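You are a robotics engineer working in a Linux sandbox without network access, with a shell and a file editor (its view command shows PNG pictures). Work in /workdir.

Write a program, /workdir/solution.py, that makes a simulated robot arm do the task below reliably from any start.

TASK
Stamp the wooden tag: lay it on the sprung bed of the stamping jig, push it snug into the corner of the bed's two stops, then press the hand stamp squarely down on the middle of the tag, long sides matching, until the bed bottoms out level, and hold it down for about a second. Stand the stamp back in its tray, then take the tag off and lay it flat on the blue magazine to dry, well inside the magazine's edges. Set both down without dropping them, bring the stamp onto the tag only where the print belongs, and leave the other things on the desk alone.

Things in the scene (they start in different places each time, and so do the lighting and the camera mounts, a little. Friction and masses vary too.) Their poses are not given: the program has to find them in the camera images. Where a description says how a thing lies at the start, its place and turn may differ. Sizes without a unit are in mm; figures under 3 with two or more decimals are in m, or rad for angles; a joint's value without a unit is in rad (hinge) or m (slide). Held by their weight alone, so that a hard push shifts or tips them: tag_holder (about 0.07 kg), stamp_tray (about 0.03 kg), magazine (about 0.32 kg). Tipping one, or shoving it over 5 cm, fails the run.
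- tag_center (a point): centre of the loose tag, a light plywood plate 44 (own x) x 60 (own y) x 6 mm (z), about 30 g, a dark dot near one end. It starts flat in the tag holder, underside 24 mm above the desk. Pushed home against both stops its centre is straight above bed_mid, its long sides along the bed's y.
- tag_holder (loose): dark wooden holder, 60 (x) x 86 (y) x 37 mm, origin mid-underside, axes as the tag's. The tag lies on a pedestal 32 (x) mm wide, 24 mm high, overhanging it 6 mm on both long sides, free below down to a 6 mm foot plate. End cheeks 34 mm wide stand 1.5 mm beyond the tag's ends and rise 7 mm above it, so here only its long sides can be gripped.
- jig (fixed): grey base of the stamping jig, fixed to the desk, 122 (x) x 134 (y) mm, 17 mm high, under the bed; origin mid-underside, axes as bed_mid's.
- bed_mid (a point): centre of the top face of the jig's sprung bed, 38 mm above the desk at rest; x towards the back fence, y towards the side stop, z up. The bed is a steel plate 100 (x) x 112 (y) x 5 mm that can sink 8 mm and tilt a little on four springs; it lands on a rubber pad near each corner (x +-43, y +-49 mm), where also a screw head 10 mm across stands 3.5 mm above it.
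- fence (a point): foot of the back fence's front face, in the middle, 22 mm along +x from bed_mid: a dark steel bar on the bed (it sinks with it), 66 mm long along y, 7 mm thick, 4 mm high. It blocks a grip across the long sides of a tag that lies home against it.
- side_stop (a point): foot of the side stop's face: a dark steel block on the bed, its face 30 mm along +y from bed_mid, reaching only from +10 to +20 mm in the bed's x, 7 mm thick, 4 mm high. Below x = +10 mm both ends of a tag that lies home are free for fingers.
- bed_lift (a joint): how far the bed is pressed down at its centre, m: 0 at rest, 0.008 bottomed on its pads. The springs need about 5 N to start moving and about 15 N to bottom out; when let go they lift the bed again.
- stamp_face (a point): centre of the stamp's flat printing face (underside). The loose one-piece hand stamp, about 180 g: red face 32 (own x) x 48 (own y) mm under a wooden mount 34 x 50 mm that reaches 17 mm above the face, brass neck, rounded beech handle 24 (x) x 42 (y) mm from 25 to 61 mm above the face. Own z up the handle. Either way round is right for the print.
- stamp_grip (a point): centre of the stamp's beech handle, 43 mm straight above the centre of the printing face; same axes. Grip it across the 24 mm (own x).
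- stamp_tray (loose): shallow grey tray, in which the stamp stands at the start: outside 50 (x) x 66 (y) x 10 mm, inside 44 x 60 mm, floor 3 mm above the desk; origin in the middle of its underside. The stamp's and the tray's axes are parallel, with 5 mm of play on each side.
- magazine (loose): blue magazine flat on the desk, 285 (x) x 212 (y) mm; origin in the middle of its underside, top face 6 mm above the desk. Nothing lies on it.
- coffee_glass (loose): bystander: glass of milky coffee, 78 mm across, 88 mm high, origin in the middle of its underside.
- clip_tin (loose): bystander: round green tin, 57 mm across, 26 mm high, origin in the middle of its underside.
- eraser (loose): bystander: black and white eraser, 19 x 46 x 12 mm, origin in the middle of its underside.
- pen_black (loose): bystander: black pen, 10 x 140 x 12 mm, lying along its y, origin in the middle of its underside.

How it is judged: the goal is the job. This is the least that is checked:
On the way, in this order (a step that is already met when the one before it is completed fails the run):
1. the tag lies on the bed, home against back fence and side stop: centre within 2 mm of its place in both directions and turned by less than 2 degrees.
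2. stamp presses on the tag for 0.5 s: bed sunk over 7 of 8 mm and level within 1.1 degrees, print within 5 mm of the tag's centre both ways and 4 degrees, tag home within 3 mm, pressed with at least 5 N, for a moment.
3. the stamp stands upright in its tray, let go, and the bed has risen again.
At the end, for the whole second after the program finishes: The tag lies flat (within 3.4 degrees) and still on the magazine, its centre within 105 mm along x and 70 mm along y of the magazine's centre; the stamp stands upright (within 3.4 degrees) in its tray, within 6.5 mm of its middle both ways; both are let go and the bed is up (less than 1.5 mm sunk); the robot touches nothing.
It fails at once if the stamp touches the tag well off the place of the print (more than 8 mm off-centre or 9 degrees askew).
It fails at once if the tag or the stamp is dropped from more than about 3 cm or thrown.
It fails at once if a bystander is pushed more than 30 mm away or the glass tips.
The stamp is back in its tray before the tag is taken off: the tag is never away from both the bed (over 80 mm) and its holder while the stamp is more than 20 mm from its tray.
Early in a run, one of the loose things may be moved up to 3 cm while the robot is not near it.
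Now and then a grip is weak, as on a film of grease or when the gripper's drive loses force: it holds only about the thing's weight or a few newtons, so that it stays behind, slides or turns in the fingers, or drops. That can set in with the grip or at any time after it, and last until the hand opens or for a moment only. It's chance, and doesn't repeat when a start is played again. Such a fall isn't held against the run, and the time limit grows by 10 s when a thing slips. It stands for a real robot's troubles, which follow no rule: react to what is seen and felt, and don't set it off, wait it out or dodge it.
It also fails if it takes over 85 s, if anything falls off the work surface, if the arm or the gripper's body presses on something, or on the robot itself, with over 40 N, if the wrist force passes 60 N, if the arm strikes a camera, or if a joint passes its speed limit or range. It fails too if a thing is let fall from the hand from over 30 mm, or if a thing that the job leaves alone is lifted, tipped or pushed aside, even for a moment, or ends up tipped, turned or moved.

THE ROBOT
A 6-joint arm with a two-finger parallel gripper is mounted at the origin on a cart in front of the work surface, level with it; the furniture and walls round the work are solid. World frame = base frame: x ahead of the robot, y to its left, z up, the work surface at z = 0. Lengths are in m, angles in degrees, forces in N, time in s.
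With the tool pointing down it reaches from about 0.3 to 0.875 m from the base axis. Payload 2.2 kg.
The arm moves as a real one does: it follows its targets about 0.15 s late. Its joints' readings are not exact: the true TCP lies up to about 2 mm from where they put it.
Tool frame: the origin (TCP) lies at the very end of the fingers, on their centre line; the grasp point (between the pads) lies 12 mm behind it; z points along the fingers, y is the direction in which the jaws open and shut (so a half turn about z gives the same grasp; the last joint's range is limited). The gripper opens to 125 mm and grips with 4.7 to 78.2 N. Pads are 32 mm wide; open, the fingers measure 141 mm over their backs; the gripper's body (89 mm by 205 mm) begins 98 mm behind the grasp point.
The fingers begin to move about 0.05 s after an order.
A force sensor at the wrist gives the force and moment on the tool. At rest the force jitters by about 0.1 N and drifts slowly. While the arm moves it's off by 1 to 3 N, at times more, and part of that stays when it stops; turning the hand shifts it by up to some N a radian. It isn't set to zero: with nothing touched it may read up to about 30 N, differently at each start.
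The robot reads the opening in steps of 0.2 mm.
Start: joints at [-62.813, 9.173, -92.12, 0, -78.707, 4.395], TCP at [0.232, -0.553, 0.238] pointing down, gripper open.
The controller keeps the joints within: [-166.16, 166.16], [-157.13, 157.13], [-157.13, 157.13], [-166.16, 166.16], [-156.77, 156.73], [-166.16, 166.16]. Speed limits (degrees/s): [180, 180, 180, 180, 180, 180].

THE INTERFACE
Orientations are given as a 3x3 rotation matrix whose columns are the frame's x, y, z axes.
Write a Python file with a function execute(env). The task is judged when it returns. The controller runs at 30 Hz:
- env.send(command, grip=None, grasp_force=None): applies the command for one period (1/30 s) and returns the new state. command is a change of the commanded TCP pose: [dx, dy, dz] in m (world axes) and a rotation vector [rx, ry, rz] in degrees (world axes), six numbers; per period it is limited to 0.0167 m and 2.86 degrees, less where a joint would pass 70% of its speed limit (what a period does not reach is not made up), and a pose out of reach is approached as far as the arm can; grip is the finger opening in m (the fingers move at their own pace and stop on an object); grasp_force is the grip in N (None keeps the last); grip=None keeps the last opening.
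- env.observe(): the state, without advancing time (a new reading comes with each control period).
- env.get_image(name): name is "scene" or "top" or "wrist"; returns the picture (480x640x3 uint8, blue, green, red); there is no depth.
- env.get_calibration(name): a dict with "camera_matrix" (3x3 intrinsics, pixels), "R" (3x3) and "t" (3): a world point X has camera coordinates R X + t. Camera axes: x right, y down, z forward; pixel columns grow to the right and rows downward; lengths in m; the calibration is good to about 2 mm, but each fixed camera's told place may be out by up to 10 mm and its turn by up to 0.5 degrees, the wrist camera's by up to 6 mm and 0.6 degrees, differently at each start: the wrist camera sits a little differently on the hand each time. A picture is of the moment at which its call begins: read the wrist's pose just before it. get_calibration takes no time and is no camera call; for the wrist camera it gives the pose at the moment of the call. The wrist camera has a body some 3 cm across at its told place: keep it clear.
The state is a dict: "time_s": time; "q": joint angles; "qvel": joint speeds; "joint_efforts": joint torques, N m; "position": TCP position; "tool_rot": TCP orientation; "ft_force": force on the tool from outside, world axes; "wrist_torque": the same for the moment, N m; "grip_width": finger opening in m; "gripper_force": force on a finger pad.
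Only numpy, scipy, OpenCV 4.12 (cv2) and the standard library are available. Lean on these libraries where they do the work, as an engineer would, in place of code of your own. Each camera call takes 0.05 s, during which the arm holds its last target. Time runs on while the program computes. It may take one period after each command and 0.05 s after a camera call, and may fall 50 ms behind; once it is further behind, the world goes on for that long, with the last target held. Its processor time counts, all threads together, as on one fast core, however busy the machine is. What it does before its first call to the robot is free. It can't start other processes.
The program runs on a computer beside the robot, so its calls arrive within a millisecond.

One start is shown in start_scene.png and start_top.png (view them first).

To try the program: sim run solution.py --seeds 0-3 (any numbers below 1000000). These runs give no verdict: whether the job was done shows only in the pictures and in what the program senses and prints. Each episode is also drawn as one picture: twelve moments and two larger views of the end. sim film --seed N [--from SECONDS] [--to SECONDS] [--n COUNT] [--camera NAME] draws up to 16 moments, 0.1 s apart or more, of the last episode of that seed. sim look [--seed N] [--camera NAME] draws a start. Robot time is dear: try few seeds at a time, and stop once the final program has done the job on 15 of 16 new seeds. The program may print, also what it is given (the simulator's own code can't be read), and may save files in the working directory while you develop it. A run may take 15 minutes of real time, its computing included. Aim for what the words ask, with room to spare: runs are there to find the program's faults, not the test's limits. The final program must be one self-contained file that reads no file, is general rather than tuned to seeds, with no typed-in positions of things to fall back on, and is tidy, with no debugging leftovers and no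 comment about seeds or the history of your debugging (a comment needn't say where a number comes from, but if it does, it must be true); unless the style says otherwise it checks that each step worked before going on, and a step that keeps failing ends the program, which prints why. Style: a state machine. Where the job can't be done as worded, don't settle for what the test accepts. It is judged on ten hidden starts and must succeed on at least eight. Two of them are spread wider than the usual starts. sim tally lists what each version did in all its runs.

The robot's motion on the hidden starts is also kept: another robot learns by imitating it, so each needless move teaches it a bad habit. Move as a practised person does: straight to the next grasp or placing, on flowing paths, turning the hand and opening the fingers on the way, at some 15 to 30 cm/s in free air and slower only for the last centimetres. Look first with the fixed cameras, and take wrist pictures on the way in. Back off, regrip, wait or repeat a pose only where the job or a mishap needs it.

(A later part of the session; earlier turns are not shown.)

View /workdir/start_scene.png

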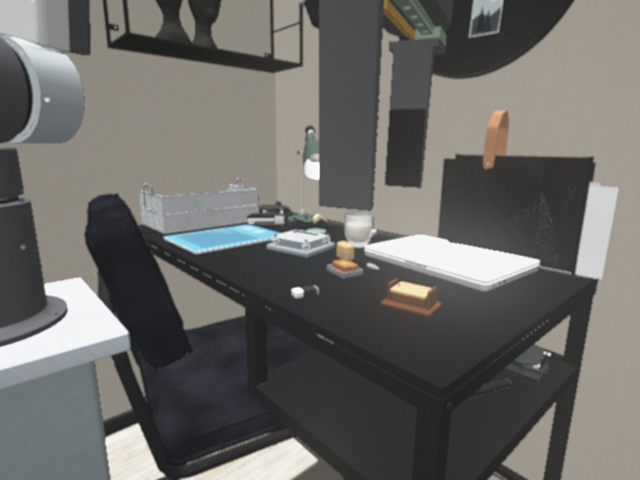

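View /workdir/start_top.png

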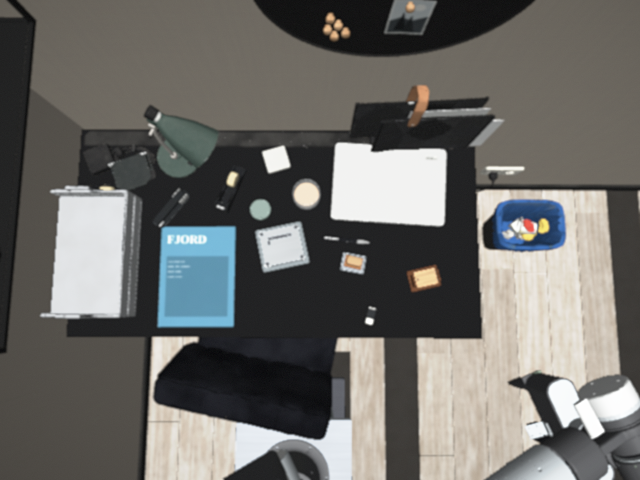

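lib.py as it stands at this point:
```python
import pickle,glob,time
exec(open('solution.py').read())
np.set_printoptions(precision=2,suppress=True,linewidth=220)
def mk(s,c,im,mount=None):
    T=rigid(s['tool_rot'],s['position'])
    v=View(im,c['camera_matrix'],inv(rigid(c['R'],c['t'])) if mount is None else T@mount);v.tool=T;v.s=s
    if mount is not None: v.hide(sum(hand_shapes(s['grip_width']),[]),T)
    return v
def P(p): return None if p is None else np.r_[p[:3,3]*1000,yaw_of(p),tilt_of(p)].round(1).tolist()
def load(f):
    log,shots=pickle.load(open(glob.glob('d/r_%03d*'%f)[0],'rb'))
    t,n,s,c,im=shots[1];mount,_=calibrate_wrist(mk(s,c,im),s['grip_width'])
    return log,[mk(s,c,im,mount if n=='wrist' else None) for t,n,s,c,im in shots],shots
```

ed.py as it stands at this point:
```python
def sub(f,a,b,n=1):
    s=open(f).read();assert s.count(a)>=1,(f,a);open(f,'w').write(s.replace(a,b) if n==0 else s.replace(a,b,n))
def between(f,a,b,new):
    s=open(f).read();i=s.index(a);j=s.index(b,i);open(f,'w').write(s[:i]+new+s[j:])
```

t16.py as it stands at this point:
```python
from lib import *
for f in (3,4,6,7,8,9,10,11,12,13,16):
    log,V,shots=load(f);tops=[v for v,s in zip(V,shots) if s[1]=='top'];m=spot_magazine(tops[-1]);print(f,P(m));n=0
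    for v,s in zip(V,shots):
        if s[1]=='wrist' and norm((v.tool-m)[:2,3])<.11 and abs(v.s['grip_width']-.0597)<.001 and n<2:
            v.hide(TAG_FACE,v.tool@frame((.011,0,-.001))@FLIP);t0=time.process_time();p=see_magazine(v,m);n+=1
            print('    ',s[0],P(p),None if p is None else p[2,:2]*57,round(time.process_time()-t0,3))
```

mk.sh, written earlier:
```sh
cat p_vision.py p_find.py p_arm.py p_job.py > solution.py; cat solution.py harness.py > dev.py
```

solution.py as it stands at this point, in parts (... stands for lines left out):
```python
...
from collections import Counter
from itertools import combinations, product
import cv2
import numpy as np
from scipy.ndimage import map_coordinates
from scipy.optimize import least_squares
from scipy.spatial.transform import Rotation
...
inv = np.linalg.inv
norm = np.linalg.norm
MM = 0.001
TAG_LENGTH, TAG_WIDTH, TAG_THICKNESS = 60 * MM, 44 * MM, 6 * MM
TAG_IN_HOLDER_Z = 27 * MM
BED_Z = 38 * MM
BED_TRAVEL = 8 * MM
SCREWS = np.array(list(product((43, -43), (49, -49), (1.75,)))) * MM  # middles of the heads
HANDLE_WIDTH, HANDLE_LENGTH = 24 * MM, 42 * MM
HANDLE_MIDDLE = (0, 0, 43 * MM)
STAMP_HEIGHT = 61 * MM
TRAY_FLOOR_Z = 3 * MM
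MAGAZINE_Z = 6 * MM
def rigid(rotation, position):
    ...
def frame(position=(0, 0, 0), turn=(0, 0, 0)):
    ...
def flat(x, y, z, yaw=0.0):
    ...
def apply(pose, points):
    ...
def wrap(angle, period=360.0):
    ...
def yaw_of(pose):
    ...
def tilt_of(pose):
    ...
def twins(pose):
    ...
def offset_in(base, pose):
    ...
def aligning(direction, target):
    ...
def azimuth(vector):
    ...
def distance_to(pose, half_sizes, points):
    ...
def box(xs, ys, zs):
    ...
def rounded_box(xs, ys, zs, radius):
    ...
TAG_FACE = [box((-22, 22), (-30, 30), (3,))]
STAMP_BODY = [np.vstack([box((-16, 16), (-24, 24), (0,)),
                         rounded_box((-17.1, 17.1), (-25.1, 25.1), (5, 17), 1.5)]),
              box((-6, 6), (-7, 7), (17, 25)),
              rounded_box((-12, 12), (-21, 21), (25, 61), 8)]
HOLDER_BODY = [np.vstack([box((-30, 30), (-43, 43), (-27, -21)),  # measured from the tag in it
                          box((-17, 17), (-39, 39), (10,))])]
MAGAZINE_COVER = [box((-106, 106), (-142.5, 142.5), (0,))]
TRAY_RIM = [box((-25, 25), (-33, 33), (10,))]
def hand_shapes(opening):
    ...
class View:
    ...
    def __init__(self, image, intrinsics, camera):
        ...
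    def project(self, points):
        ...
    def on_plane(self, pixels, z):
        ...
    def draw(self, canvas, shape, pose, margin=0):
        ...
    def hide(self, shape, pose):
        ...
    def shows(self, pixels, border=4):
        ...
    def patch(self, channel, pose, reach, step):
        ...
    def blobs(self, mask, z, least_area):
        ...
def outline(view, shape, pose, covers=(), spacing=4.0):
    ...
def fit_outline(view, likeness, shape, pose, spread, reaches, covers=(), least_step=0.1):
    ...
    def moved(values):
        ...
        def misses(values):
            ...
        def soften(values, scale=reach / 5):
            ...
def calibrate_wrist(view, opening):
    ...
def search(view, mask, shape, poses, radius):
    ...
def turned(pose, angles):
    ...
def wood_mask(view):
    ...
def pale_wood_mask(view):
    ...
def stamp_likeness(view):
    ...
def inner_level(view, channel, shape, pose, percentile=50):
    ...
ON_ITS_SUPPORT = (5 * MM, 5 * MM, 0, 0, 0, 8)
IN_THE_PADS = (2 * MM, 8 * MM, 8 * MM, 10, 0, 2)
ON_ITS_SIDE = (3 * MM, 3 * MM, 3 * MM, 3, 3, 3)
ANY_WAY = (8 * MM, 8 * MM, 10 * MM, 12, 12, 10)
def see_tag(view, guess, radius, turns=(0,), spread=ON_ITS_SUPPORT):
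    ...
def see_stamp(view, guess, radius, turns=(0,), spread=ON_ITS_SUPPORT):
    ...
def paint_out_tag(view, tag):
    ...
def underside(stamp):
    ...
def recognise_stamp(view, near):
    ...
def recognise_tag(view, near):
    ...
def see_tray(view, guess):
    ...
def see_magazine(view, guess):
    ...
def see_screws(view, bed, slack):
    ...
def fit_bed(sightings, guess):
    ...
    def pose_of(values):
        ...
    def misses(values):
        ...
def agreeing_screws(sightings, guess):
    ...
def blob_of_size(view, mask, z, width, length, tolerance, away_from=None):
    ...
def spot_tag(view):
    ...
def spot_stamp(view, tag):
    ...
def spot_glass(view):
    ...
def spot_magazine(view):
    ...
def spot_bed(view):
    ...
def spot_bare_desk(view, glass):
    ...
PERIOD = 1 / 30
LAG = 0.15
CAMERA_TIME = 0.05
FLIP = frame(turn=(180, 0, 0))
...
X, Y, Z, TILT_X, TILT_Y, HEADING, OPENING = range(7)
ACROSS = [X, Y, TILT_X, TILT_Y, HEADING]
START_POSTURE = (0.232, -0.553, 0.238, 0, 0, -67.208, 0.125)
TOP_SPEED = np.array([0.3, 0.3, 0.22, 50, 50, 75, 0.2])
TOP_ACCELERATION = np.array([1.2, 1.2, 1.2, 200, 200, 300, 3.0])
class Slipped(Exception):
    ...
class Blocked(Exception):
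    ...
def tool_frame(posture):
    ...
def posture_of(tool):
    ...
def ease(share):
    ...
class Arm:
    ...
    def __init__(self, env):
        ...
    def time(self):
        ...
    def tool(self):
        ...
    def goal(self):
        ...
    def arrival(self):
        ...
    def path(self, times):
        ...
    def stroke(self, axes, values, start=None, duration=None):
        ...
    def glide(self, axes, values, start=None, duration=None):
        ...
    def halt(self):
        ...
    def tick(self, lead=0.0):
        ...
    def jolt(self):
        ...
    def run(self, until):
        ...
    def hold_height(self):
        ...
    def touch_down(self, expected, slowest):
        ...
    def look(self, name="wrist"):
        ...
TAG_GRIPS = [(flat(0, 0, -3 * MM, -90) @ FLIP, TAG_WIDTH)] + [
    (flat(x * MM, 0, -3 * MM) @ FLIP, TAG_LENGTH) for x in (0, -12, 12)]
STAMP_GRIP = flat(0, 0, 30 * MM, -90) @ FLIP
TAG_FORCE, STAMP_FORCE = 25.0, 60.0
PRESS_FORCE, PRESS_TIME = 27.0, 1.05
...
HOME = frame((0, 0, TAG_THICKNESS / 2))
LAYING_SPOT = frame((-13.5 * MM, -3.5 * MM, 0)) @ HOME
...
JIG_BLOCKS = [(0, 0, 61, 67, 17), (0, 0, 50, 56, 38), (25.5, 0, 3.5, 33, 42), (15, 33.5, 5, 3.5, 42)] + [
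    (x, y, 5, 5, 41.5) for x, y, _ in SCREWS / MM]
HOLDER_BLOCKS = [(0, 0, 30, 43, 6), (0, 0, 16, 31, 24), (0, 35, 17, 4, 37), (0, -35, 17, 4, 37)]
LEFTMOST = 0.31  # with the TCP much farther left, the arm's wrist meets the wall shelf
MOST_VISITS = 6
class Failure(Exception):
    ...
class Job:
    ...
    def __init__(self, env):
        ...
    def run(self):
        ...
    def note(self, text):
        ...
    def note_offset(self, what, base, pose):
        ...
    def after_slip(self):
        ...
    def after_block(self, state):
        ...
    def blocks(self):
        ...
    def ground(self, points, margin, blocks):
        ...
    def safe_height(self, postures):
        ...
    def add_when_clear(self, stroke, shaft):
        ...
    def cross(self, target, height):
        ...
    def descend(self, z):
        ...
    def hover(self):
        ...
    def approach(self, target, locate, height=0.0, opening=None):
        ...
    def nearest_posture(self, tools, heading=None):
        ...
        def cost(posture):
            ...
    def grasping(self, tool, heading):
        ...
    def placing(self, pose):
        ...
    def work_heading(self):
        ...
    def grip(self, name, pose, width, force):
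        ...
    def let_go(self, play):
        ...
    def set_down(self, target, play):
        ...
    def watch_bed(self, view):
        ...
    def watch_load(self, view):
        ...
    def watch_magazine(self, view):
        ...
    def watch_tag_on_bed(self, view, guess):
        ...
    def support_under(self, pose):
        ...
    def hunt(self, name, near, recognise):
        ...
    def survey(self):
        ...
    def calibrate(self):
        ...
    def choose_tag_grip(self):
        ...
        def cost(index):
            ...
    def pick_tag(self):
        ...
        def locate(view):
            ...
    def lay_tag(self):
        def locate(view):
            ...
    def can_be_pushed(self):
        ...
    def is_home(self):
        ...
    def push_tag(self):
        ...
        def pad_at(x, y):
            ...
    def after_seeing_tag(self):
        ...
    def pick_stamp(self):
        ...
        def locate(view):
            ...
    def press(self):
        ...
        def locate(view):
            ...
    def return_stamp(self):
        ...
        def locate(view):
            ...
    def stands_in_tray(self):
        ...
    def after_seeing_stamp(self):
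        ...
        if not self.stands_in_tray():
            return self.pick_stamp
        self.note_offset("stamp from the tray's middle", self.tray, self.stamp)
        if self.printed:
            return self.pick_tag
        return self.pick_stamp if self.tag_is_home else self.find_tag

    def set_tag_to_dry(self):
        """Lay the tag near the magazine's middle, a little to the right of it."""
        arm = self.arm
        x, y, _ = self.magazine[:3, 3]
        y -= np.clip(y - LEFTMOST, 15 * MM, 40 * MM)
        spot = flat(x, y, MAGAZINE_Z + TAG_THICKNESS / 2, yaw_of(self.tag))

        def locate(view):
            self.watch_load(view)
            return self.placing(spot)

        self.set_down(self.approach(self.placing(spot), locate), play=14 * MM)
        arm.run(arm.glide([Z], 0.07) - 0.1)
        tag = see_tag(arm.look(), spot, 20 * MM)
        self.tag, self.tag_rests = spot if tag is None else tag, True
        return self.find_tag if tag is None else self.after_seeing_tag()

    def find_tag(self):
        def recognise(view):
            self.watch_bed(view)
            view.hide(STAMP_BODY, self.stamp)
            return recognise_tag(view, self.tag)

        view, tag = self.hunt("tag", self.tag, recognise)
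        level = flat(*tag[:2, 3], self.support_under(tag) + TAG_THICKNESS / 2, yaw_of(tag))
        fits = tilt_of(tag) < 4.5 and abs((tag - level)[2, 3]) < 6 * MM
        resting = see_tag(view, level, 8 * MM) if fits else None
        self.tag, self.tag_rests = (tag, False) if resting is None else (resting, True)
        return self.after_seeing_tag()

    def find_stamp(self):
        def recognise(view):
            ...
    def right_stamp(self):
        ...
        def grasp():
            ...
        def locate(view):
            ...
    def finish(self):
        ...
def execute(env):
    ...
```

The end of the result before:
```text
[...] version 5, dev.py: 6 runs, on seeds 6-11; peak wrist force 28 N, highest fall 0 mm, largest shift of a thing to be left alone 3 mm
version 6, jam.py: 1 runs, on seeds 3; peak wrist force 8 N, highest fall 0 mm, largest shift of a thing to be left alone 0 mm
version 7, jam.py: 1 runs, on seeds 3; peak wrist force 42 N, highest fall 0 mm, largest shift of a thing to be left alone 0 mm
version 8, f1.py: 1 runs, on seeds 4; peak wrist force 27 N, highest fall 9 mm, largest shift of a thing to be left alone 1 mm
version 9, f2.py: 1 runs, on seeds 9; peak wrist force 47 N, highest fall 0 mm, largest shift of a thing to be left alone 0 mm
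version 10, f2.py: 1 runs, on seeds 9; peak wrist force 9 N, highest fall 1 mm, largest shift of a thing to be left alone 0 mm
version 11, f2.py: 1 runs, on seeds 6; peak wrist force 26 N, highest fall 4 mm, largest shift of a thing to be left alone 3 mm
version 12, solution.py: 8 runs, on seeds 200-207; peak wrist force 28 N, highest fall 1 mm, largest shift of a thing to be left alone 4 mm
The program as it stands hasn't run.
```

```bash
cd /workdir && ls -lat | head -40; ls d; cat jam.py | tail -60; sim --help
```

```bash
cd /workdir && sim film --seed 203 --from 0.5 --to 4 --n 4 --camera scene
```

```text
total 10504
-rw-r--r--  1 agent agent   62477 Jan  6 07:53 dev.py
-rw-r--r--  1 agent agent   60398 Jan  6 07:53 solution.py
-rw-r--r--  1 agent agent     518 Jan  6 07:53 t16.py
drwxr-xr-x  4 agent agent    4096 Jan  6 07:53 .
-rw-r--r--  1 agent agent   12300 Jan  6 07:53 p_find.py
-rw-r--r--  1 agent agent   28999 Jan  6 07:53 p_job.py
-rw-r--r--  1 agent agent   12406 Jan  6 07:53 p_vision.py
drwxr-xr-x  2 agent agent    4096 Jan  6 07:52 pics
-rw-r--r--  1 agent agent  546622 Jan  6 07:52 f203.png
drwxr-xr-x  2 agent agent    4096 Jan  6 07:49 d
-rw-r--r--  1 agent agent   61793 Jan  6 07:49 f2.py
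-rw-r--r--  1 agent agent    2079 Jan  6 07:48 harness.py
-rw-r--r--  1 agent agent 1225727 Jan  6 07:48 m.png
-rw-r--r--  1 agent agent     451 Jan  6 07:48 t15.py
-rw-r--r--  1 agent agent  811842 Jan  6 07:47 p.png
-rw-r--r--  1 agent agent     774 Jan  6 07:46 t14.py
-rw-r--r--  1 agent agent    6693 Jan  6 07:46 p_arm.py
-rw-r--r--  1 agent agent    1293 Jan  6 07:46 t12.py
-rw-r--r--  1 agent agent     719 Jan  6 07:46 lib.py
-rw-r--r--  1 agent agent   56262 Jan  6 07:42 f1.py
-rw-r--r--  1 agent agent     691 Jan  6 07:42 faults.py
-rw-r--r--  1 agent agent     496 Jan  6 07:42 t13.py
-rw-r--r--  1 agent agent   26825 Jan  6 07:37 jam.py
-rw-r--r--  1 agent agent    1089 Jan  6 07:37 t11.py
-rw-r--r--  1 agent agent     319 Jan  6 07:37 t10.py
-rw-r--r--  1 agent agent     353 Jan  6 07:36 t9.py
-rw-r--r--  1 agent agent    1055 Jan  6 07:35 t8.py
-rw-r--r--  1 agent agent  895498 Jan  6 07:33 m1.png
-rw-r--r--  1 agent agent     749 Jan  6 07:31 t7.py
-rw-r--r--  1 agent agent     240 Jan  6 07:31 ed.py
-rw-r--r--  1 agent agent     912 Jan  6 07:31 t6.py
-rw-r--r--  1 agent agent      95 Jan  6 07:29 mk.sh
-rw-r--r--  1 agent agent    1247 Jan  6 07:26 t5.py
-rw-r--r--  1 agent agent     868 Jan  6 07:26 t4.py
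-rw-r--r--  1 agent agent    1516 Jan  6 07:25 plot.py
-rw-r--r--  1 agent agent     486 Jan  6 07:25 show.py
-rw-r--r--  1 agent agent    1998 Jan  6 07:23 t3.py
-rw-r--r--  1 agent agent     676 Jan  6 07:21 t2.py
-rw-r--r--  1 agent agent    1390 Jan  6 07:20 t1.py
ex1_1068.pkl
g0_867.pkl
r_002_1448.pkl
r_003_1585.pkl
r_004_1580.pkl
r_005_1582.pkl
r_006_1579.pkl
r_007_1781.pkl
r_008_1778.pkl
r_009_1783.pkl
r_010_1782.pkl
r_011_1812.pkl
r_012_1815.pkl
r_013_2976.pkl
r_014_2995.pkl
r_015_3094.pkl
r_016_3248.pkl
            raise Slipped

    def jolt(self):
        """How much the upward force on the tool has risen in the last quarter of a second."""
        return self.forces[-1][2] - np.mean(self.forces[:3], axis=0)[2]

    def run(self, until):
        """Follow the path up to a time, stopping if the hand comes down on something."""
        while self.time < until - PERIOD / 2:
            self.tick()
            if self.jolt() > 9 and self.path(self.time - LAG)[Z] > self.goal[Z]:
                self.hold_height()
                raise Blocked

    def hold_height(self):
        self.halt()
        self.base[Z] = self.state["position"][2]
        self.forces = self.forces[-1:]

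    def touch_down(self, expected, slowest):
        """Go on down after the present strokes, ever slower, until something is felt. False if nothing is."""
        self.run(self.arrival - 0.1)
        settled = self.time + 0.25
        while (height := self.state["position"][2] - expected) > -8 * MM:
            self.base[Z] -= np.clip(3 * height, slowest, 0.018) * PERIOD
            self.tick()
            if self.jolt() > (6 if self.time < settled else 3):
                return True
        return False

    def look(self, name="wrist"):
        """Take a picture. The wrist camera's pose is corrected once it is calibrated."""
        self.state = self.env.observe()
        tool, opening = self.tool, self.state["grip_width"]
        told = self.env.get_calibration(name)
        image = self.env.get_image(name)
        camera = inv(rigid(told["R"], told["t"]))
        calibrated = name == "wrist" and self.mount is not None
        view = View(image, np.asarray(told["camera_matrix"]), tool @ self.mount if calibrated else camera)
        view.tool = tool
        if calibrated:
            view.hide(finger_shape(opening) + GRIPPER_BODY, tool)
        self.state = self.env.observe()
        return view
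def execute(env):
    a=Arm(env);np.set_printoptions(precision=1,suppress=True)
    m0=spot_magazine(a.look('top'));print(m0[:3,3])
    def go(t):
        while a.time<t:a.tick()
    go(a.glide(ACROSS,[.45,-.2,0,0,0]));a.glide([OPENING],0.0);go(3.2)
    v=a.look('top');m=spot_magazine(v);print(m[:3,3])
    go(a.glide(ACROSS,[.615,.305,0,0,0]));go(a.glide([Z],.035)+.2)
    print(a.touch_down(.01,.012),a.tool[:3,3]);f0=a.forces[0]
    for i in range(110):
        f=a.state['ft_force']-f0
        a.base[Z]-=np.clip((30-f[2])*.0008,-.015,.015)*PERIOD
        if i>30 and norm(f)<46:a.base[[X,Y]]-=.014*PERIOD
        a.tick()
        if i%6==0:print(a.tool[:3,3]*1e3,a.base[:3]*1e3,f)
    a.base[:3]=a.tool[:3,3];go(a.glide([Z],.1)+.2)
usage: sim [-h] {run,look,film,tally} ...

positional arguments:
  {run,look,film,tally}

options:
  -h, --help            show this help message and exit
```

```text
picture: /workdir/pics/part_2_203.png
```

View /workdir/pics/part_2_203.png

View /workdir/f203.png

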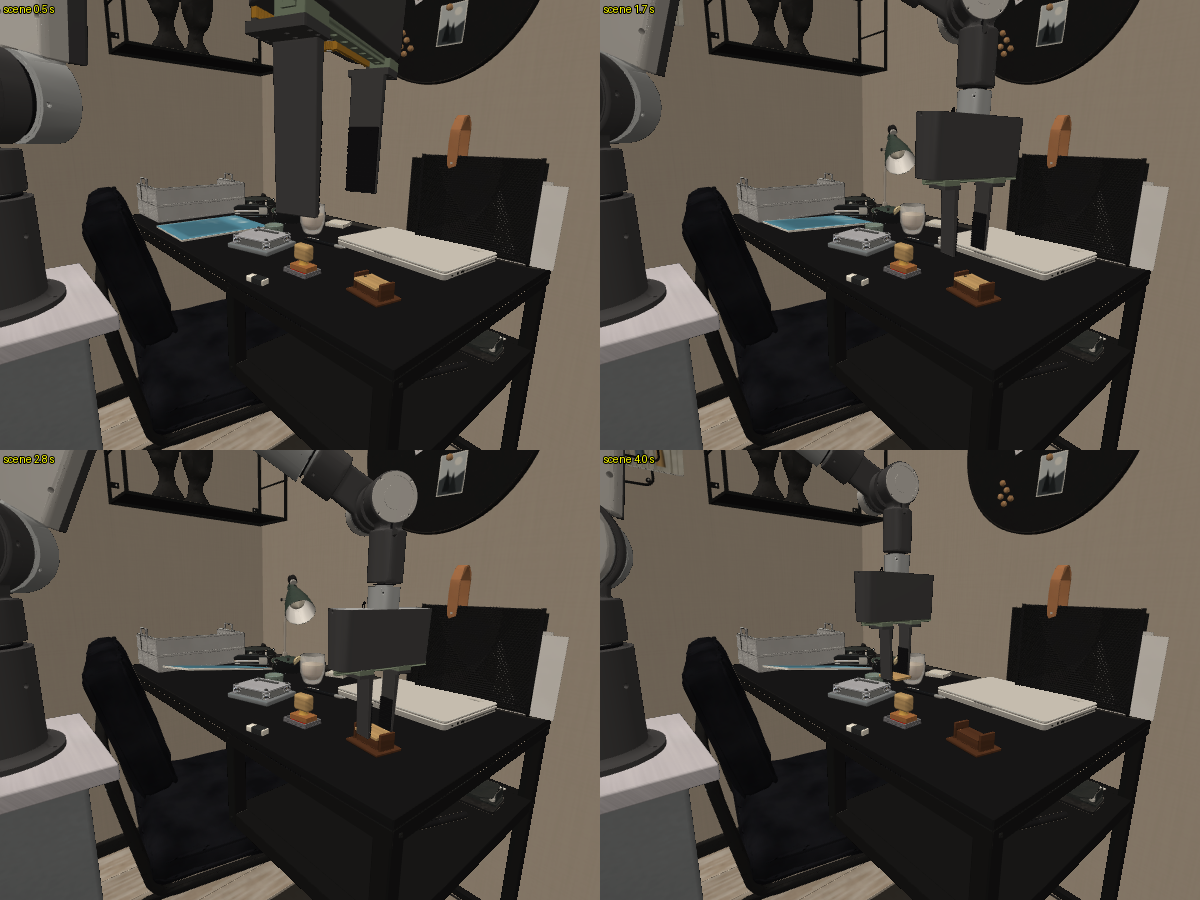

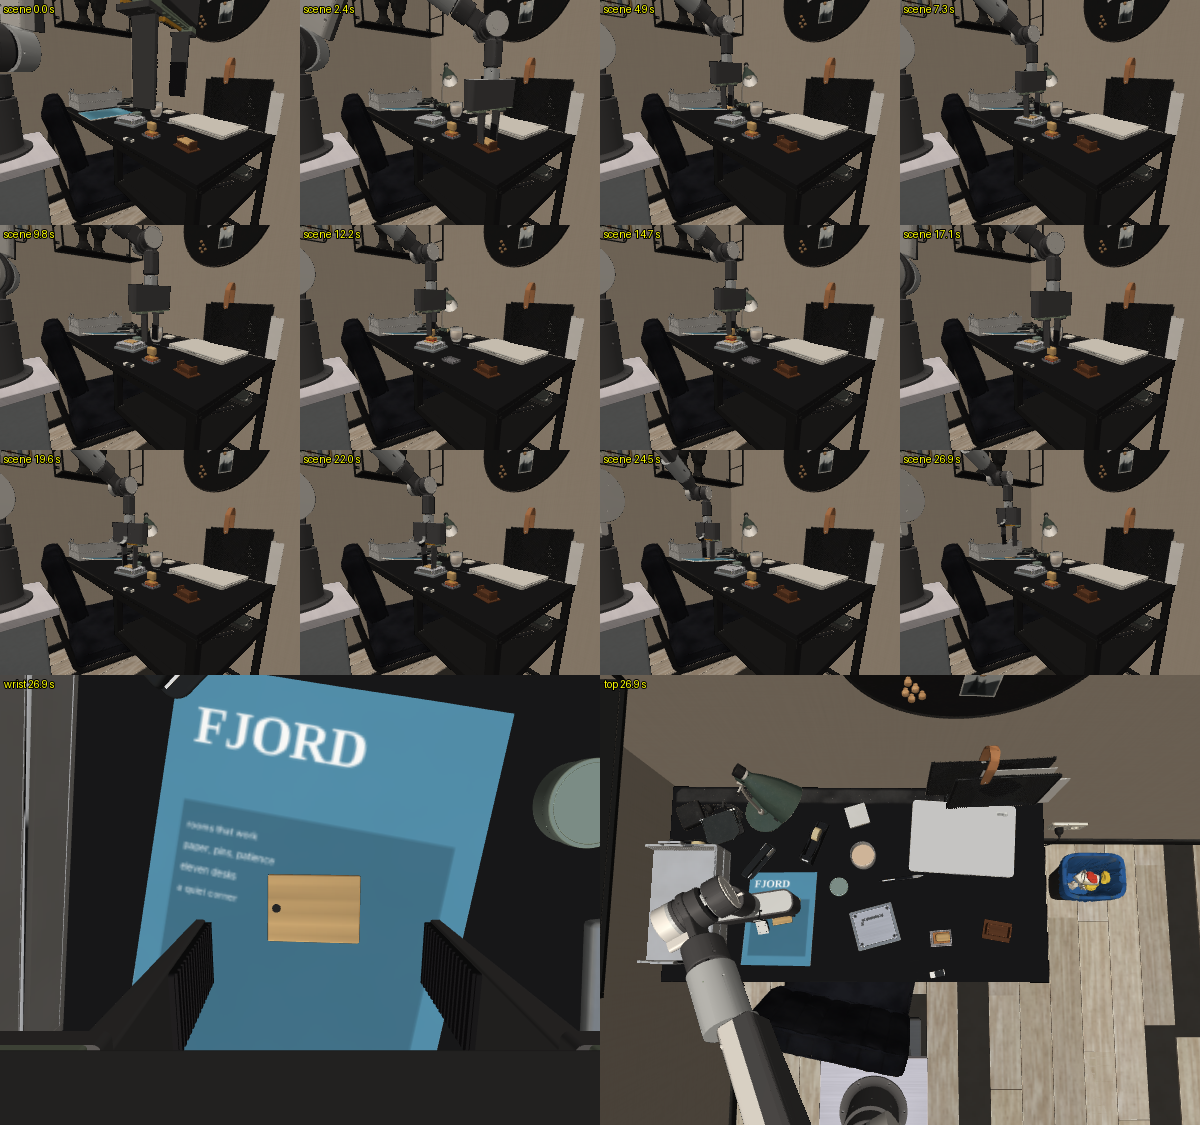

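```bash
cd /workdir && sim film --seed 3 --from 1 --to 14 --n 12 --camera scene; grep -l "jam.py" /tmp/bash_jobs.*/*/* 2>/dev/null | head; grep -h -A25 -E "^\[?True \[|^True" /tmp/bash_jobs.*/*/stdout | tail -60
```

```text
picture: /workdir/pics/part_3_3.png
```

View /workdir/pics/part_3_3.png

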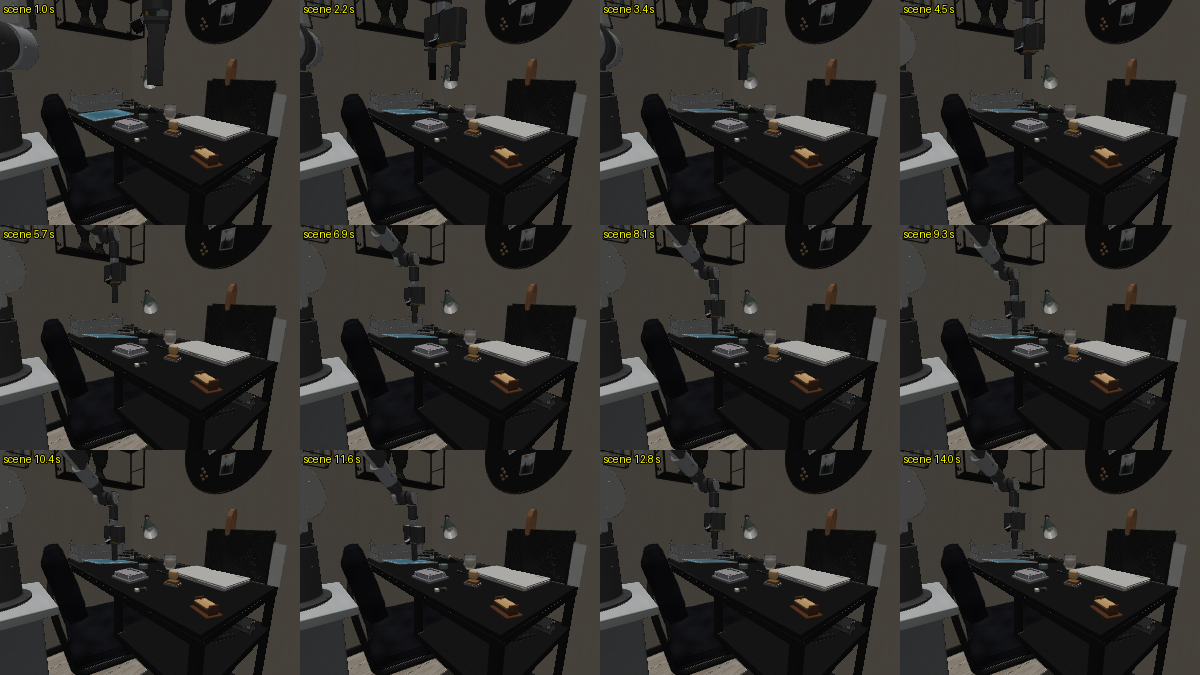

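```bash
cd /workdir && cat > t17.py <<'E'
from lib import *
for f in (3,4,5,6):
    log,V,shots=load(f);tops=[(v,s) for v,s in zip(V,shots) if s[1]=='top']
    print(f,[(s[0],P(spot_magazine(v))) for v,s in tops])
for f in (11,12):
    log,shots=pickle.load(open(glob.glob('d/r_%03d*'%f)[0],'rb'));print(f,[(s[0],s[1]) for s in shots][:4])
E
python3 t17.py; sim film --seed 3 --from 1 --to 3.2 --n 2 --camera top
```

```text
3 [('0.00', [536.5, 300.1, 6.0, 88.6, 0.0]), ('17.09', [510.0, 311.8, 6.0, 88.5, 0.0])]
4 [('0.00', [550.2, 304.0, 6.0, -84.1, 0.0]), ('15.12', [561.7, 313.8, 6.0, -83.1, 0.0])]
5 [('0.00', [543.4, 260.0, 6.0, -87.2, 0.0]), ('13.07', [561.2, 251.3, 6.0, -87.2, 0.0]), ('18.67', [561.2, 251.3, 6.0, -87.2, 0.0]), ('24.05', [561.2, 251.2, 6.0, -87.3, 0.0]), ('30.15', [561.2, 251.3, 6.0, -87.2, 0.0]), ('35.53', [561.2, 251.2, 6.0, -87.3, 0.0]), ('41.73', [561.2, 251.2, 6.0, -87.3, 0.0])]
6 [('0.00', [548.2, 285.2, 6.0, -85.5, 0.0]), ('15.07', [571.5, 283.5, 6.0, -86.5, 0.0])]
11 [('0.00', 'top'), ('0.10', 'wrist'), ('1.62', 'wrist'), ('1.87', 'wrist')]
12 [('0.00', 'top'), ('0.10', 'wrist'), ('2.22', 'wrist'), ('2.50', 'wrist')]
picture: /workdir/pics/part_4_3.png
```

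View /workdir/pics/part_4_3.png

```bash
cd /workdir && cat > t18.py <<'E'
from lib import *
for f in range(2,17):
    try: log,V,shots=load(f)
    except Exception as e: print(f,e);continue
    tops=[(v,s) for v,s in zip(V,shots) if s[1]=='top'];m=spot_magazine(tops[-1][0])
    for v,s in zip(V,shots):
        if s[1]=='wrist' and norm((v.tool-m)[:2,3])<.11 and abs(v.s['grip_width']-.0597)<.001:
            v.hide(TAG_FACE,v.tool@frame((.011,0,-.001))@FLIP);p=see_magazine(v,m)
            print(f,s[0],P(v.tool@FLIP),P(p))
            if p is not None and tilt_of(p)>3: print(apply(p,MAGAZINE_COVER[0])*1e3);cv2.imwrite('m.png',s[4])
E
python3 t18.py
```

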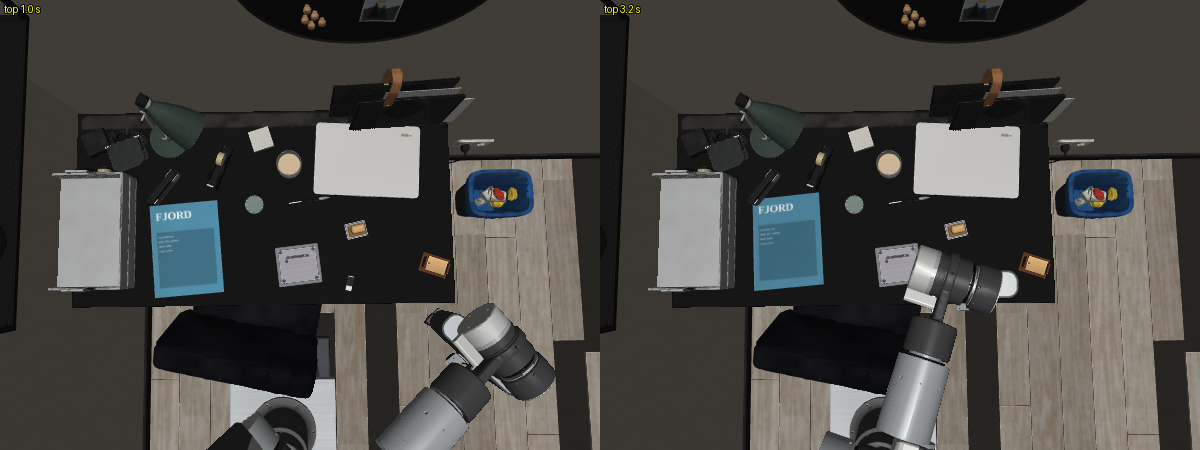

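```text
2 21.92 [521.5, 164.9, 66.9, 8.8, 0.1] None
2 22.17 [529.1, 216.9, 63.4, 8.8, 0.1] [543.4, 216.3, 8.0, -84.5, 1.9]
3 20.62 [507.5, 232.4, 66.4, -8.2, 0.2] [509.9, 311.6, 8.4, 88.4, 0.6]
3 20.88 [502.1, 284.0, 63.0, -8.0, 0.2] [509.9, 312.1, 8.5, 88.3, 0.3]
4 19.86 [545.1, 233.6, 64.8, -10.6, 0.0] [552.8, 309.6, 8.9, -83.2, 0.6]
4 20.11 [552.8, 277.7, 61.8, -10.6, 0.1] [553.1, 309.9, 8.8, -83.0, 0.1]
6 19.17 [547.8, 198.9, 65.0, 5.6, 0.1] [571.6, 281.9, 6.2, -84.8, 0.6]
6 19.42 [559.6, 245.8, 61.7, 5.6, 0.1] [574.1, 282.6, 26.0, -85.8, 7.4]
[[425.46 377.74  45.95]
 [707.35 398.96   9.7 ]
 [440.91 166.34  42.35]
 [722.8  187.56   6.09]]
6 22.10 [573.7, 262.1, 29.8, 5.3, 8.1] [574.3, 282.6, 27.6, -85.7, 7.2]
[[425.42 377.82  45.23]
 [707.42 398.77   9.71]
 [441.16 166.4   45.48]
 [723.16 187.35   9.97]]
6 22.35 [572.7, 262.9, 33.8, 5.4, 6.1] [574.3, 282.6, 27.5, -85.8, 7.2]
[[425.45 377.87  45.44]
 [707.43 398.82   9.76]
 [441.14 166.45  45.32]
 [723.12 187.4    9.64]]
6 24.97 [574.9, 262.8, 29.3, 5.0, 7.9] [574.0, 282.5, 26.4, -85.8, 6.9]
[[425.13 377.78  43.61]
 [707.32 398.67   9.56]
 [440.73 166.36  43.15]
 [722.91 187.25   9.1 ]]
6 25.22 [575.9, 265.4, 33.9, 4.9, 5.6] [574.1, 282.6, 26.9, -85.8, 7.1]
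[[425.31 377.87  44.68]
 [707.37 398.81   9.69]
 [440.92 166.44  44.02]
 [722.99 187.38   9.03]]
6 27.87 [580.5, 264.2, 28.5, 4.6, 7.8] [574.1, 282.6, 26.9, -85.8, 7.0]
[[425.28 377.88  44.32]
 [707.39 398.74   9.62]
 [440.89 166.46  44.21]
 [723.   187.31   9.51]]
6 28.18 [579.4, 265.8, 40.2, 4.5, 4.1] [574.2, 282.8, 27.2, -85.8, 7.2]
[[425.41 377.98  45.39]
 [707.4  398.97   9.85]
 [441.04 166.56  44.58]
 [723.04 187.55   9.05]]
7 19.50 [510.5, 233.2, 65.3, -9.7, 0.1] None
7 19.75 [514.9, 278.9, 62.1, -9.8, 0.1] [526.8, 317.3, 8.9, -84.1, 0.6]
8 20.32 [556.4, 147.2, 65.6, 2.5, 0.1] None
8 20.57 [559.6, 195.4, 62.3, 2.5, 0.1] [569.1, 239.4, 8.2, -82.6, 0.4]
9 23.23 [537.1, 224.4, 65.9, -10.8, 0.1] [557.2, 303.4, 9.1, -88.8, 0.5]
9 23.48 [545.1, 277.5, 62.3, -10.8, 0.1] [557.3, 304.1, 8.6, -88.8, 0.2]
10 22.91 [540.8, 201.5, 66.1, 12.8, 0.1] [555.2, 291.2, 5.4, -82.7, 0.1]
10 23.16 [546.6, 253.0, 62.4, 12.8, 0.1] [555.1, 291.7, 8.8, -82.8, 0.6]
11 20.27 [527.1, 174.1, 65.9, 6.9, 0.2] [548.4, 257.4, 6.5, -83.4, 0.1]
11 20.52 [537.4, 227.5, 62.4, 7.0, 0.2] [548.3, 258.4, 8.6, -83.4, 0.1]
12 25.28 [519.6, 248.2, 65.3, -16.0, 0.1] [528.1, 329.0, 11.9, 89.6, 0.4]
12 25.53 [509.5, 291.7, 62.2, -15.9, 0.1] None
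16 40.33 [557.0, 169.8, 65.3, 3.2, 0.0] [569.1, 239.2, 8.2, -82.6, 0.4]
16 40.61 [560.6, 215.5, 59.5, 3.2, 0.1] [569.1, 239.6, 8.2, -82.7, 0.4]
```

```bash
cd /workdir && cat grab.py; cat > t19.py <<'E'
from lib import *
d=pickle.load(open('d/g0_867.pkl','rb'));print(type(d), d.keys() if isinstance(d,dict) else len(d))
log,V,shots=load(6);print('mount',(inv(V[2].tool)@V[2].camera).round(3), V[2].tool.round(2))
ims=[s[4] for s in shots if s[1]=='wrist' and s[0] in('19.42','22.35')]
top=[s[4] for s in shots if s[1]=='top'][-1]
a=cv2.resize(top[90:330,60:380],None,fx=2,fy=2,interpolation=cv2.INTER_CUBIC)
g=lambda i:(255*(i/255.)**.6).astype(np.uint8)
cv2.imwrite('m.png',g(np.vstack([np.hstack(ims),np.hstack([a,a*0])])))
E
python3 t19.py
```

View /workdir/m.png

```text
import numpy as np, cv2, pickle, time, os
def execute(env):
    s=env.observe()
    out={'s':s}
    for n in ('scene','top','wrist'):
        out[n]=(env.get_image(n),env.get_calibration(n))
    k=len([f for f in os.listdir('d') if f.startswith('g')])
    pickle.dump(out,open('d/g%d_%d.pkl'%(k,os.getpid()),'wb'))
    np.set_printoptions(precision=4,suppress=True)
    print(s)
    for n in ('scene','top','wrist'):
        c=out[n][1]; print(n,c, -np.array(c['R']).T@c['t'])
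<class 'dict'> dict_keys(['s', 'scene', 'top', 'wrist'])
mount [[-0.   -0.97 -0.23  0.07]
 [ 1.   -0.   -0.   -0.01]
 [ 0.   -0.23  0.97 -0.2 ]
 [ 0.    0.    0.    1.  ]] [[-0.15 -0.99 -0.01  0.42]
 [-0.99  0.15  0.01 -0.49]
 [-0.01  0.01 -1.    0.11]
 [ 0.    0.    0.    1.  ]]
```

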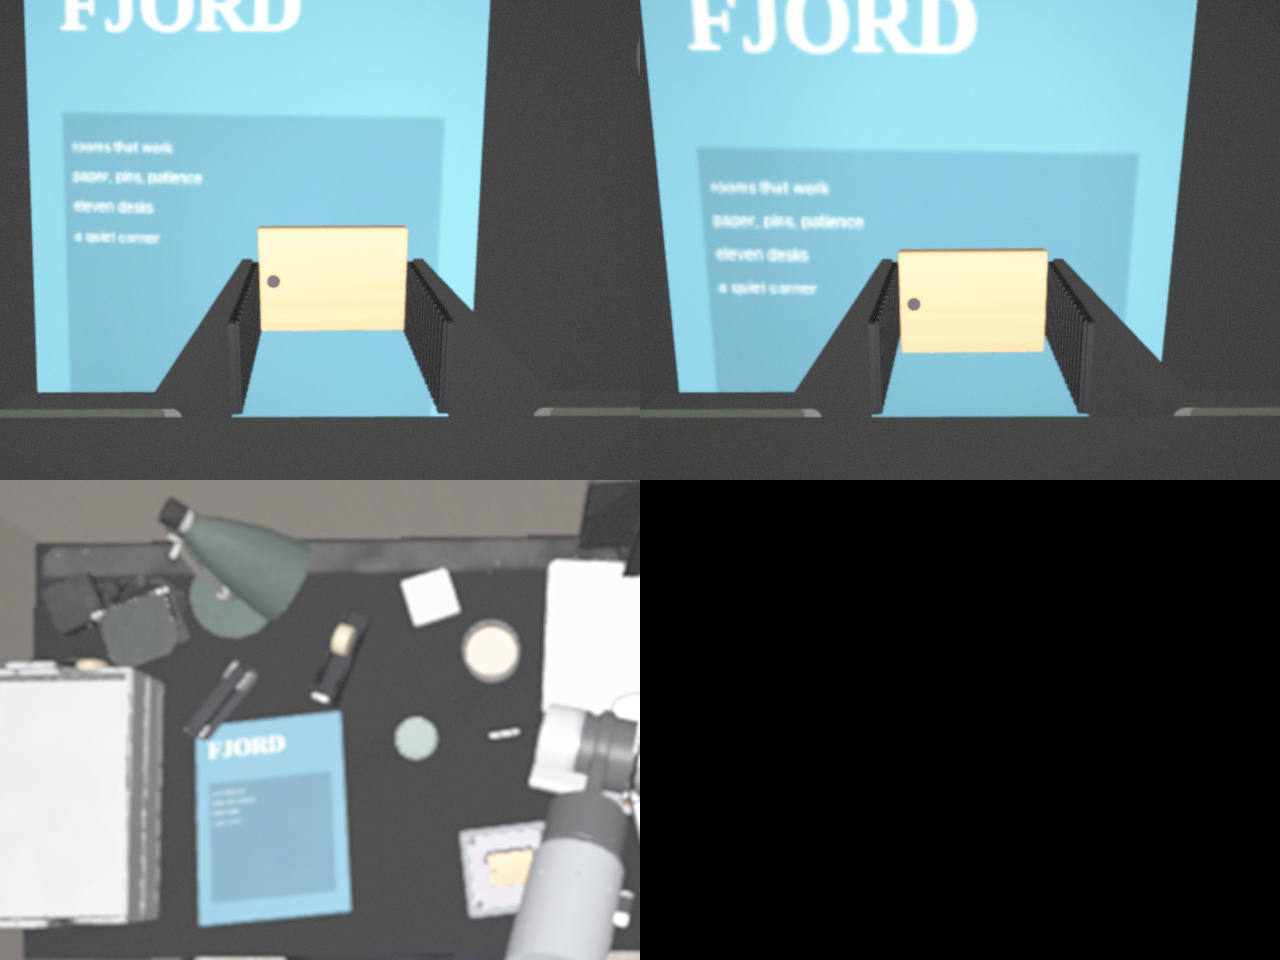

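```bash
cd /workdir && cat > t19.py <<'E'
from lib import *
d=pickle.load(open('d/g0_867.pkl','rb'))
g=lambda i:(255*(i/255.)**.6).astype(np.uint8)
out=[]
for n,(x0,y0) in (('scene',(230,100)),('top',(110,80))):
    im,c=d[n];v=View(im,c['camera_matrix'],inv(rigid(c['R'],c['t'])))
    a=g(cv2.resize(im[y0:y0+160,x0:x0+160],None,fx=4,fy=4,interpolation=cv2.INTER_CUBIC))
    for k,p in enumerate([(.82,.305,.2),(.86,.305,.2),(.86,.305,.15),(.78,.305,.11),(.735,.305,0)]):
        u=(v.project(np.array(p))-(x0,y0))*4;cv2.circle(a,tuple(u.astype(int)),3,(0,0,255),-1);cv2.putText(a,str(k),tuple(u.astype(int)+5),0,.6,(0,255,255),2)
    out.append(a)
cv2.imwrite('m.png',np.hstack(out))
E
python3 t19.py
```

View /workdir/m.png

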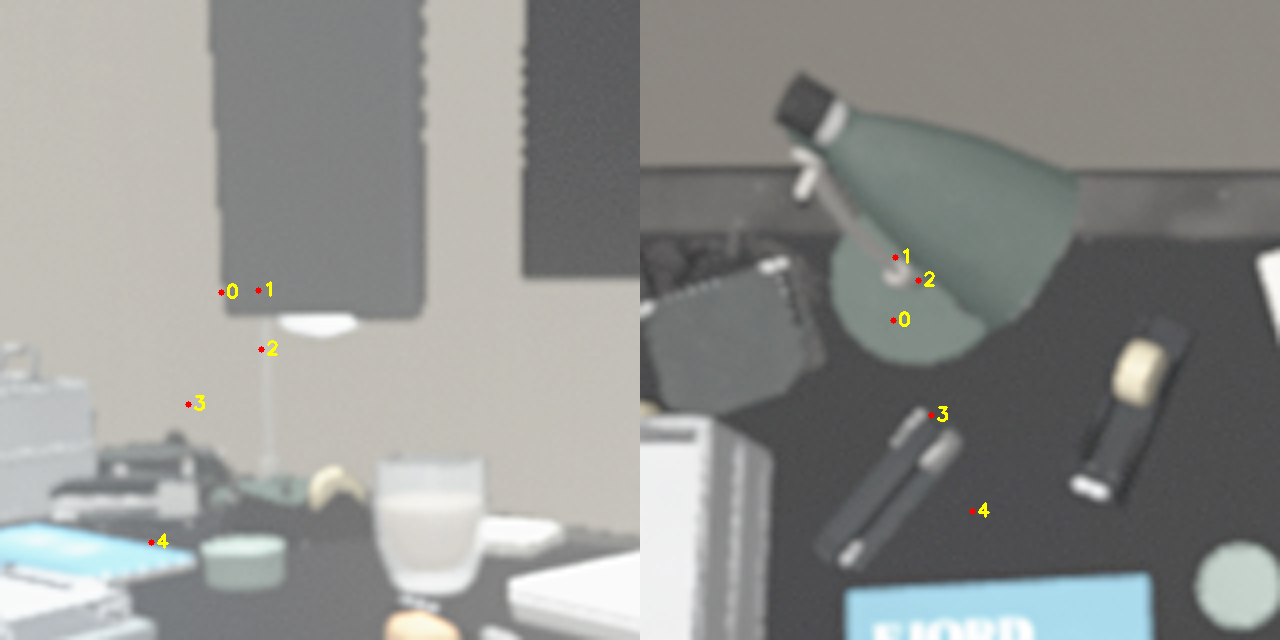

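```bash
cd /workdir && cat p_vision.py p_find.py p_arm.py > jam.py && cat >> jam.py <<'E'
def execute(env):
    a=Arm(env);np.set_printoptions(precision=1,suppress=True)
    a.mount=calibrate_wrist(a.look(),a.state['grip_width'])[0]
    def go(t):
        while a.time<t:a.tick()
    P=lambda p:None if p is None else np.r_[p[:3,3]*1000,yaw_of(p),tilt_of(p)]
    a.glide([Z],.1)
    go(a.glide(ACROSS,[.58,.29,0,0,0])+.2)
    m=see_magazine(a.look(),flat(.574,.283,.015,-85.8));print(P(m))
    a.glide([OPENING],0.0);a.glide([Z],.04)
    go(a.glide(ACROSS,[.743,.305,0,-10,0],duration=1.5));go(a.glide([Z],.008)+.2)
    print(a.touch_down(.003,.008),a.tool[:3,3]*1e3);a.hold_height();go(a.glide([Z],a.base[Z]+.0012)+.3);f0=a.forces[-1]
    for i in range(130):
        f=a.state['ft_force']-f0
        if a.base[X]>.743-.045:a.base[X]-=np.clip((42-norm(f))*.0008,-.015,.015)*PERIOD
        a.tick()
        if i%5==0:print(a.tool[:3,3]*1e3,a.base[:3]*1e3,f)
    a.base[:3]=a.tool[:3,3];a.glide([X],a.base[X]+.003);go(a.glide([Z],.1,start=a.time+.1)-.3)
    a.glide([OPENING],.1);go(a.glide(ACROSS,[.56,.29,0,0,0])+.2)
    print(P(see_magazine(a.look(),flat(.56,.29,.012,-90))))
E
sim run jam.py --seeds 3
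```

```text
seed 3: ran (15.17 s, 0.06 s of it while the program computed)
  peaks (forces smoothed over 0.04 s; joint_speed as a share of its limit): {'wrist_N': 41.82, 'joint_speed': 0.22}
  printed:
    None
    True [743.7 304.9   4.2]
    [743.5 304.7   5. ] [742.5 305.    5.4] [0. 0. 0.]
    [742.5 304.2   5.6] [740.  305.    5.4] [0.  0.3 0.4]
    [739.9 302.9   5.6] [737.5 305.    5.4] [-0.1 -0.5 -0.2]
    [737.5 304.1   5.8] [735.  305.    5.4] [0.4 0.1 0. ]
    [735.  304.6   5.9] [732.5 305.    5.4] [ 0.5  0.1 -0.2]
    [732.5 304.8   5.9] [730.  305.    5.4] [ 0.3  0.4 -0. ]
    [730.  304.9   5.9] [727.5 305.    5.4] [ 0.2  0.1 -0.4]
    [728.5 304.9   6.2] [725.  305.    5.4] [ 2.1  0.1 -1. ]
    [728.1 304.9   6.5] [722.5 305.    5.4] [ 7.2 -0.3 -4.8]
    [727.8 305.    6.9] [720.  305.    5.4] [11.3 -0.4 -7.8]
    [727.5 305.2   7.5] [717.5 305.    5.4] [ 15.3  -0.8 -10.2]
    [727.3 305.2   8. ] [715.  305.    5.4] [ 19.6  -0.8 -13.3]
    [727.  305.4   8.7] [712.8 305.    5.4] [ 23.   -0.8 -15.2]
    [726.8 305.5   9.1] [711.3 305.    5.4] [ 26.9  -0.8 -18. ]
    [726.6 305.7   9.6] [710.2 305.    5.4] [ 28.9  -0.7 -18.5]
    [726.4 305.7   9.9] [709.4 305.    5.4] [ 30.5  -1.1 -19.7]
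    [726.4 305.7  10.1] [708.8 305.    5.4] [ 31.9  -0.9 -20.8]
    [726.3 305.8  10.2] [708.4 305.    5.4] [ 33.2  -1.  -21.6]
    [726.3 305.8  10.2] [708.2 305.    5.4] [ 34.1  -0.9 -22.3]
    [726.2 305.8  10.5] [707.9 305.    5.4] [ 33.7  -1.  -21.3]
    [726.2 305.9  10.6] [707.7 305.    5.4] [ 34.2  -0.8 -21.5]
    [726.2 305.9  10.6] [707.5 305.    5.4] [ 34.6  -1.  -22.1]
    [726.1 305.9  10.6] [707.4 305.    5.4] [ 35.   -1.  -22.4]
    [726.2 305.8  10.6] [707.4 305.    5.4] [ 35.   -0.9 -22.6]
    [726.1 305.9  10.6] [707.4 305.    5.4] [ 35.2  -1.  -22.7]
    [726.1 305.8  10.6] [707.3 305.    5.4] [ 35.1  -1.  -22.7]
    [563.  283.3  30.4 -85.7   7.3]
seed 3 drawn, picture: /workdir/pics/film_28_3.png
1 run
```

```bash
cd /workdir && python3 - <<'E'
from ed import *
between('p_job.py','    def set_tag_to_dry','    def find_tag','''    def set_tag_to_dry(self):
        """Lay the tag near the magazine's middle, a little to the right of it."""
        arm = self.arm
        x, y, _ = self.magazine[:3, 3]
        y -= np.clip(y - LEFTMOST, 15 * MM, 40 * MM)
        spot = level = flat(x, y, MAGAZINE_Z + TAG_THICKNESS / 2, yaw_of(self.tag))

        def locate(view):
            nonlocal spot
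            self.watch_load(view)
            view.hide(TAG_FACE, view.tool @ self.held)
            cover = see_magazine(view, self.magazine)
            if cover is not None and tilt_of(cover) > 4 and cover[2, 3] > MAGAZINE_Z + 8 * MM:
                self.note(f"the magazine is propped up at {tilt_of(cover):.0f} degrees")
                spot, self.doubt = cover @ inv(self.magazine) @ level, max(self.doubt, 4 * MM)
            return self.placing(spot)

        self.set_down(self.approach(self.placing(spot), locate), play=14 * MM)
        arm.run(arm.glide([Z], spot[2, 3] + 60 * MM) - 0.1)
        tag = see_tag(arm.look(), spot, 20 * MM)
        self.tag, self.tag_rests = spot if tag is None else tag, spot is level
        return self.find_tag if tag is None else self.after_seeing_tag()

''')
E
sh mk.sh; python3 t16.py | head -20; python3 -m pyflakes solution.py 2>&1 | head; awk 'length>120' solution.py; sim run dev.py --seeds 203
```

```text
3 [510.0, 311.8, 6.0, 88.5, 0.0]
     20.62 [509.9, 311.6, 8.4, 88.4, 0.6] [ 0.35 -0.48] 0.008
     20.88 [509.9, 312.1, 8.5, 88.3, 0.3] [ 0.16 -0.26] 0.009
4 [561.7, 313.8, 6.0, -83.1, 0.0]
     19.86 [552.8, 309.6, 8.9, -83.2, 0.6] [-0.51  0.32] 0.011
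     20.11 [553.1, 309.9, 8.8, -83.0, 0.1] [-0.09 -0.04] 0.011
6 [571.5, 283.5, 6.0, -86.5, 0.0]
     19.17 [571.6, 281.9, 6.2, -84.8, 0.6] [ 0.02 -0.59] 0.008
     19.42 [574.1, 282.6, 26.0, -85.8, 7.4] [-0.97 -7.25] 0.01
7 [524.3, 314.2, 6.0, -83.8, 0.0]
     19.50 None None 0.02
     19.75 [526.8, 317.3, 8.9, -84.1, 0.6] [ 0.6  -0.02] 0.009
8 [569.4, 236.6, 6.0, -82.4, 0.0]
     20.32 None None 0.015
     20.57 [569.1, 239.4, 8.2, -82.6, 0.4] [-0.37 -0.16] 0.009
9 [557.2, 307.4, 6.0, -89.0, 0.0]
     23.23 [557.2, 303.4, 9.1, -88.8, 0.5] [-0.38  0.27] 0.009
     23.48 [557.3, 304.1, 8.6, -88.8, 0.2] [0.09 0.17] 0.009
10 [555.8, 286.0, 6.0, -82.9, 0.0]
     22.91 [555.2, 291.2, 5.4, -82.7, 0.1] [-0.13 -0.07] 0.008
seed 203: ran (24.1 s, 0.1 s of it while the program computed)
  peaks (forces smoothed over 0.04 s; joint_speed as a share of its limit): {'wrist_N': 26.11, 'joint_speed': 0.33}
  printed:
      0.0 s  survey
          magazine [537.1, 298.6, 6.0, 89.2, 0.0]
      0.1 s  calibrate
      0.1 s  pick_tag
          grip True err [ 1.2 -0.5  1.8] held [-0.2, 0.0, -1.2, -90.0, 0.0] w 43.7
      2.6 s  lay_tag
          touch True -0.2 4.1N
          onbed True [-12.0, -4.5, 3.0, -0.1, 0.0] bed [541.4, 0.7, 37.8, 15.1, 0.0]
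      6.0 s  push_tag
          onbed True [0.1, -0.2, 3.0, 0.0, 0.0] bed [541.3, 0.6, 37.3, 15.1, 0.0]
      7.8 s  tag from its home: +0.1 mm, -0.2 mm, +0.0 degrees
      7.8 s  pick_stamp
          grip True err [ 1.  -0.7  1.7] held [-0.8, 0.0, 31.7, -90.0, 0.1] w 23.8
      9.7 s  press
          touch True 7.0 3.9N
     13.5 s  the stamp has slid in the fingers
     13.5 s  pressed 8.0 mm down with 28 N
     13.8 s  return_stamp
     14.7 s  the stamp has shifted in the fingers
          change [0.2, 1.5, 5.3, 0.2, 2.1]
          touch True 5.3 5.0N
          magazine [561.8, 309.4, 6.0, 87.5, 0.0]
          tray True [1.8, 0.6, 3.0, -0.2, 0.0]
          tray True [1.8, 0.6, 3.0, -0.2, 0.0]
     16.5 s  stamp from the tray's middle: +1.8 mm, +0.6 mm, -0.2 degrees
     16.5 s  pick_tag
          grip True err [ 1.5 -0.4  1.8] held [10.7, 0.0, -1.2, 0.0, 0.1] w 59.7
     19.2 s  set_tag_to_dry
     20.8 s  the magazine is propped up at 7 degrees
          touch True 4.2 3.9N
    Stopped: the tag is on the magazine, but the magazine does not lie flat on the desk
    d/r_017_3815.pkl
seed 203 drawn, picture: /workdir/pics/film_29_203.png
1 run
```

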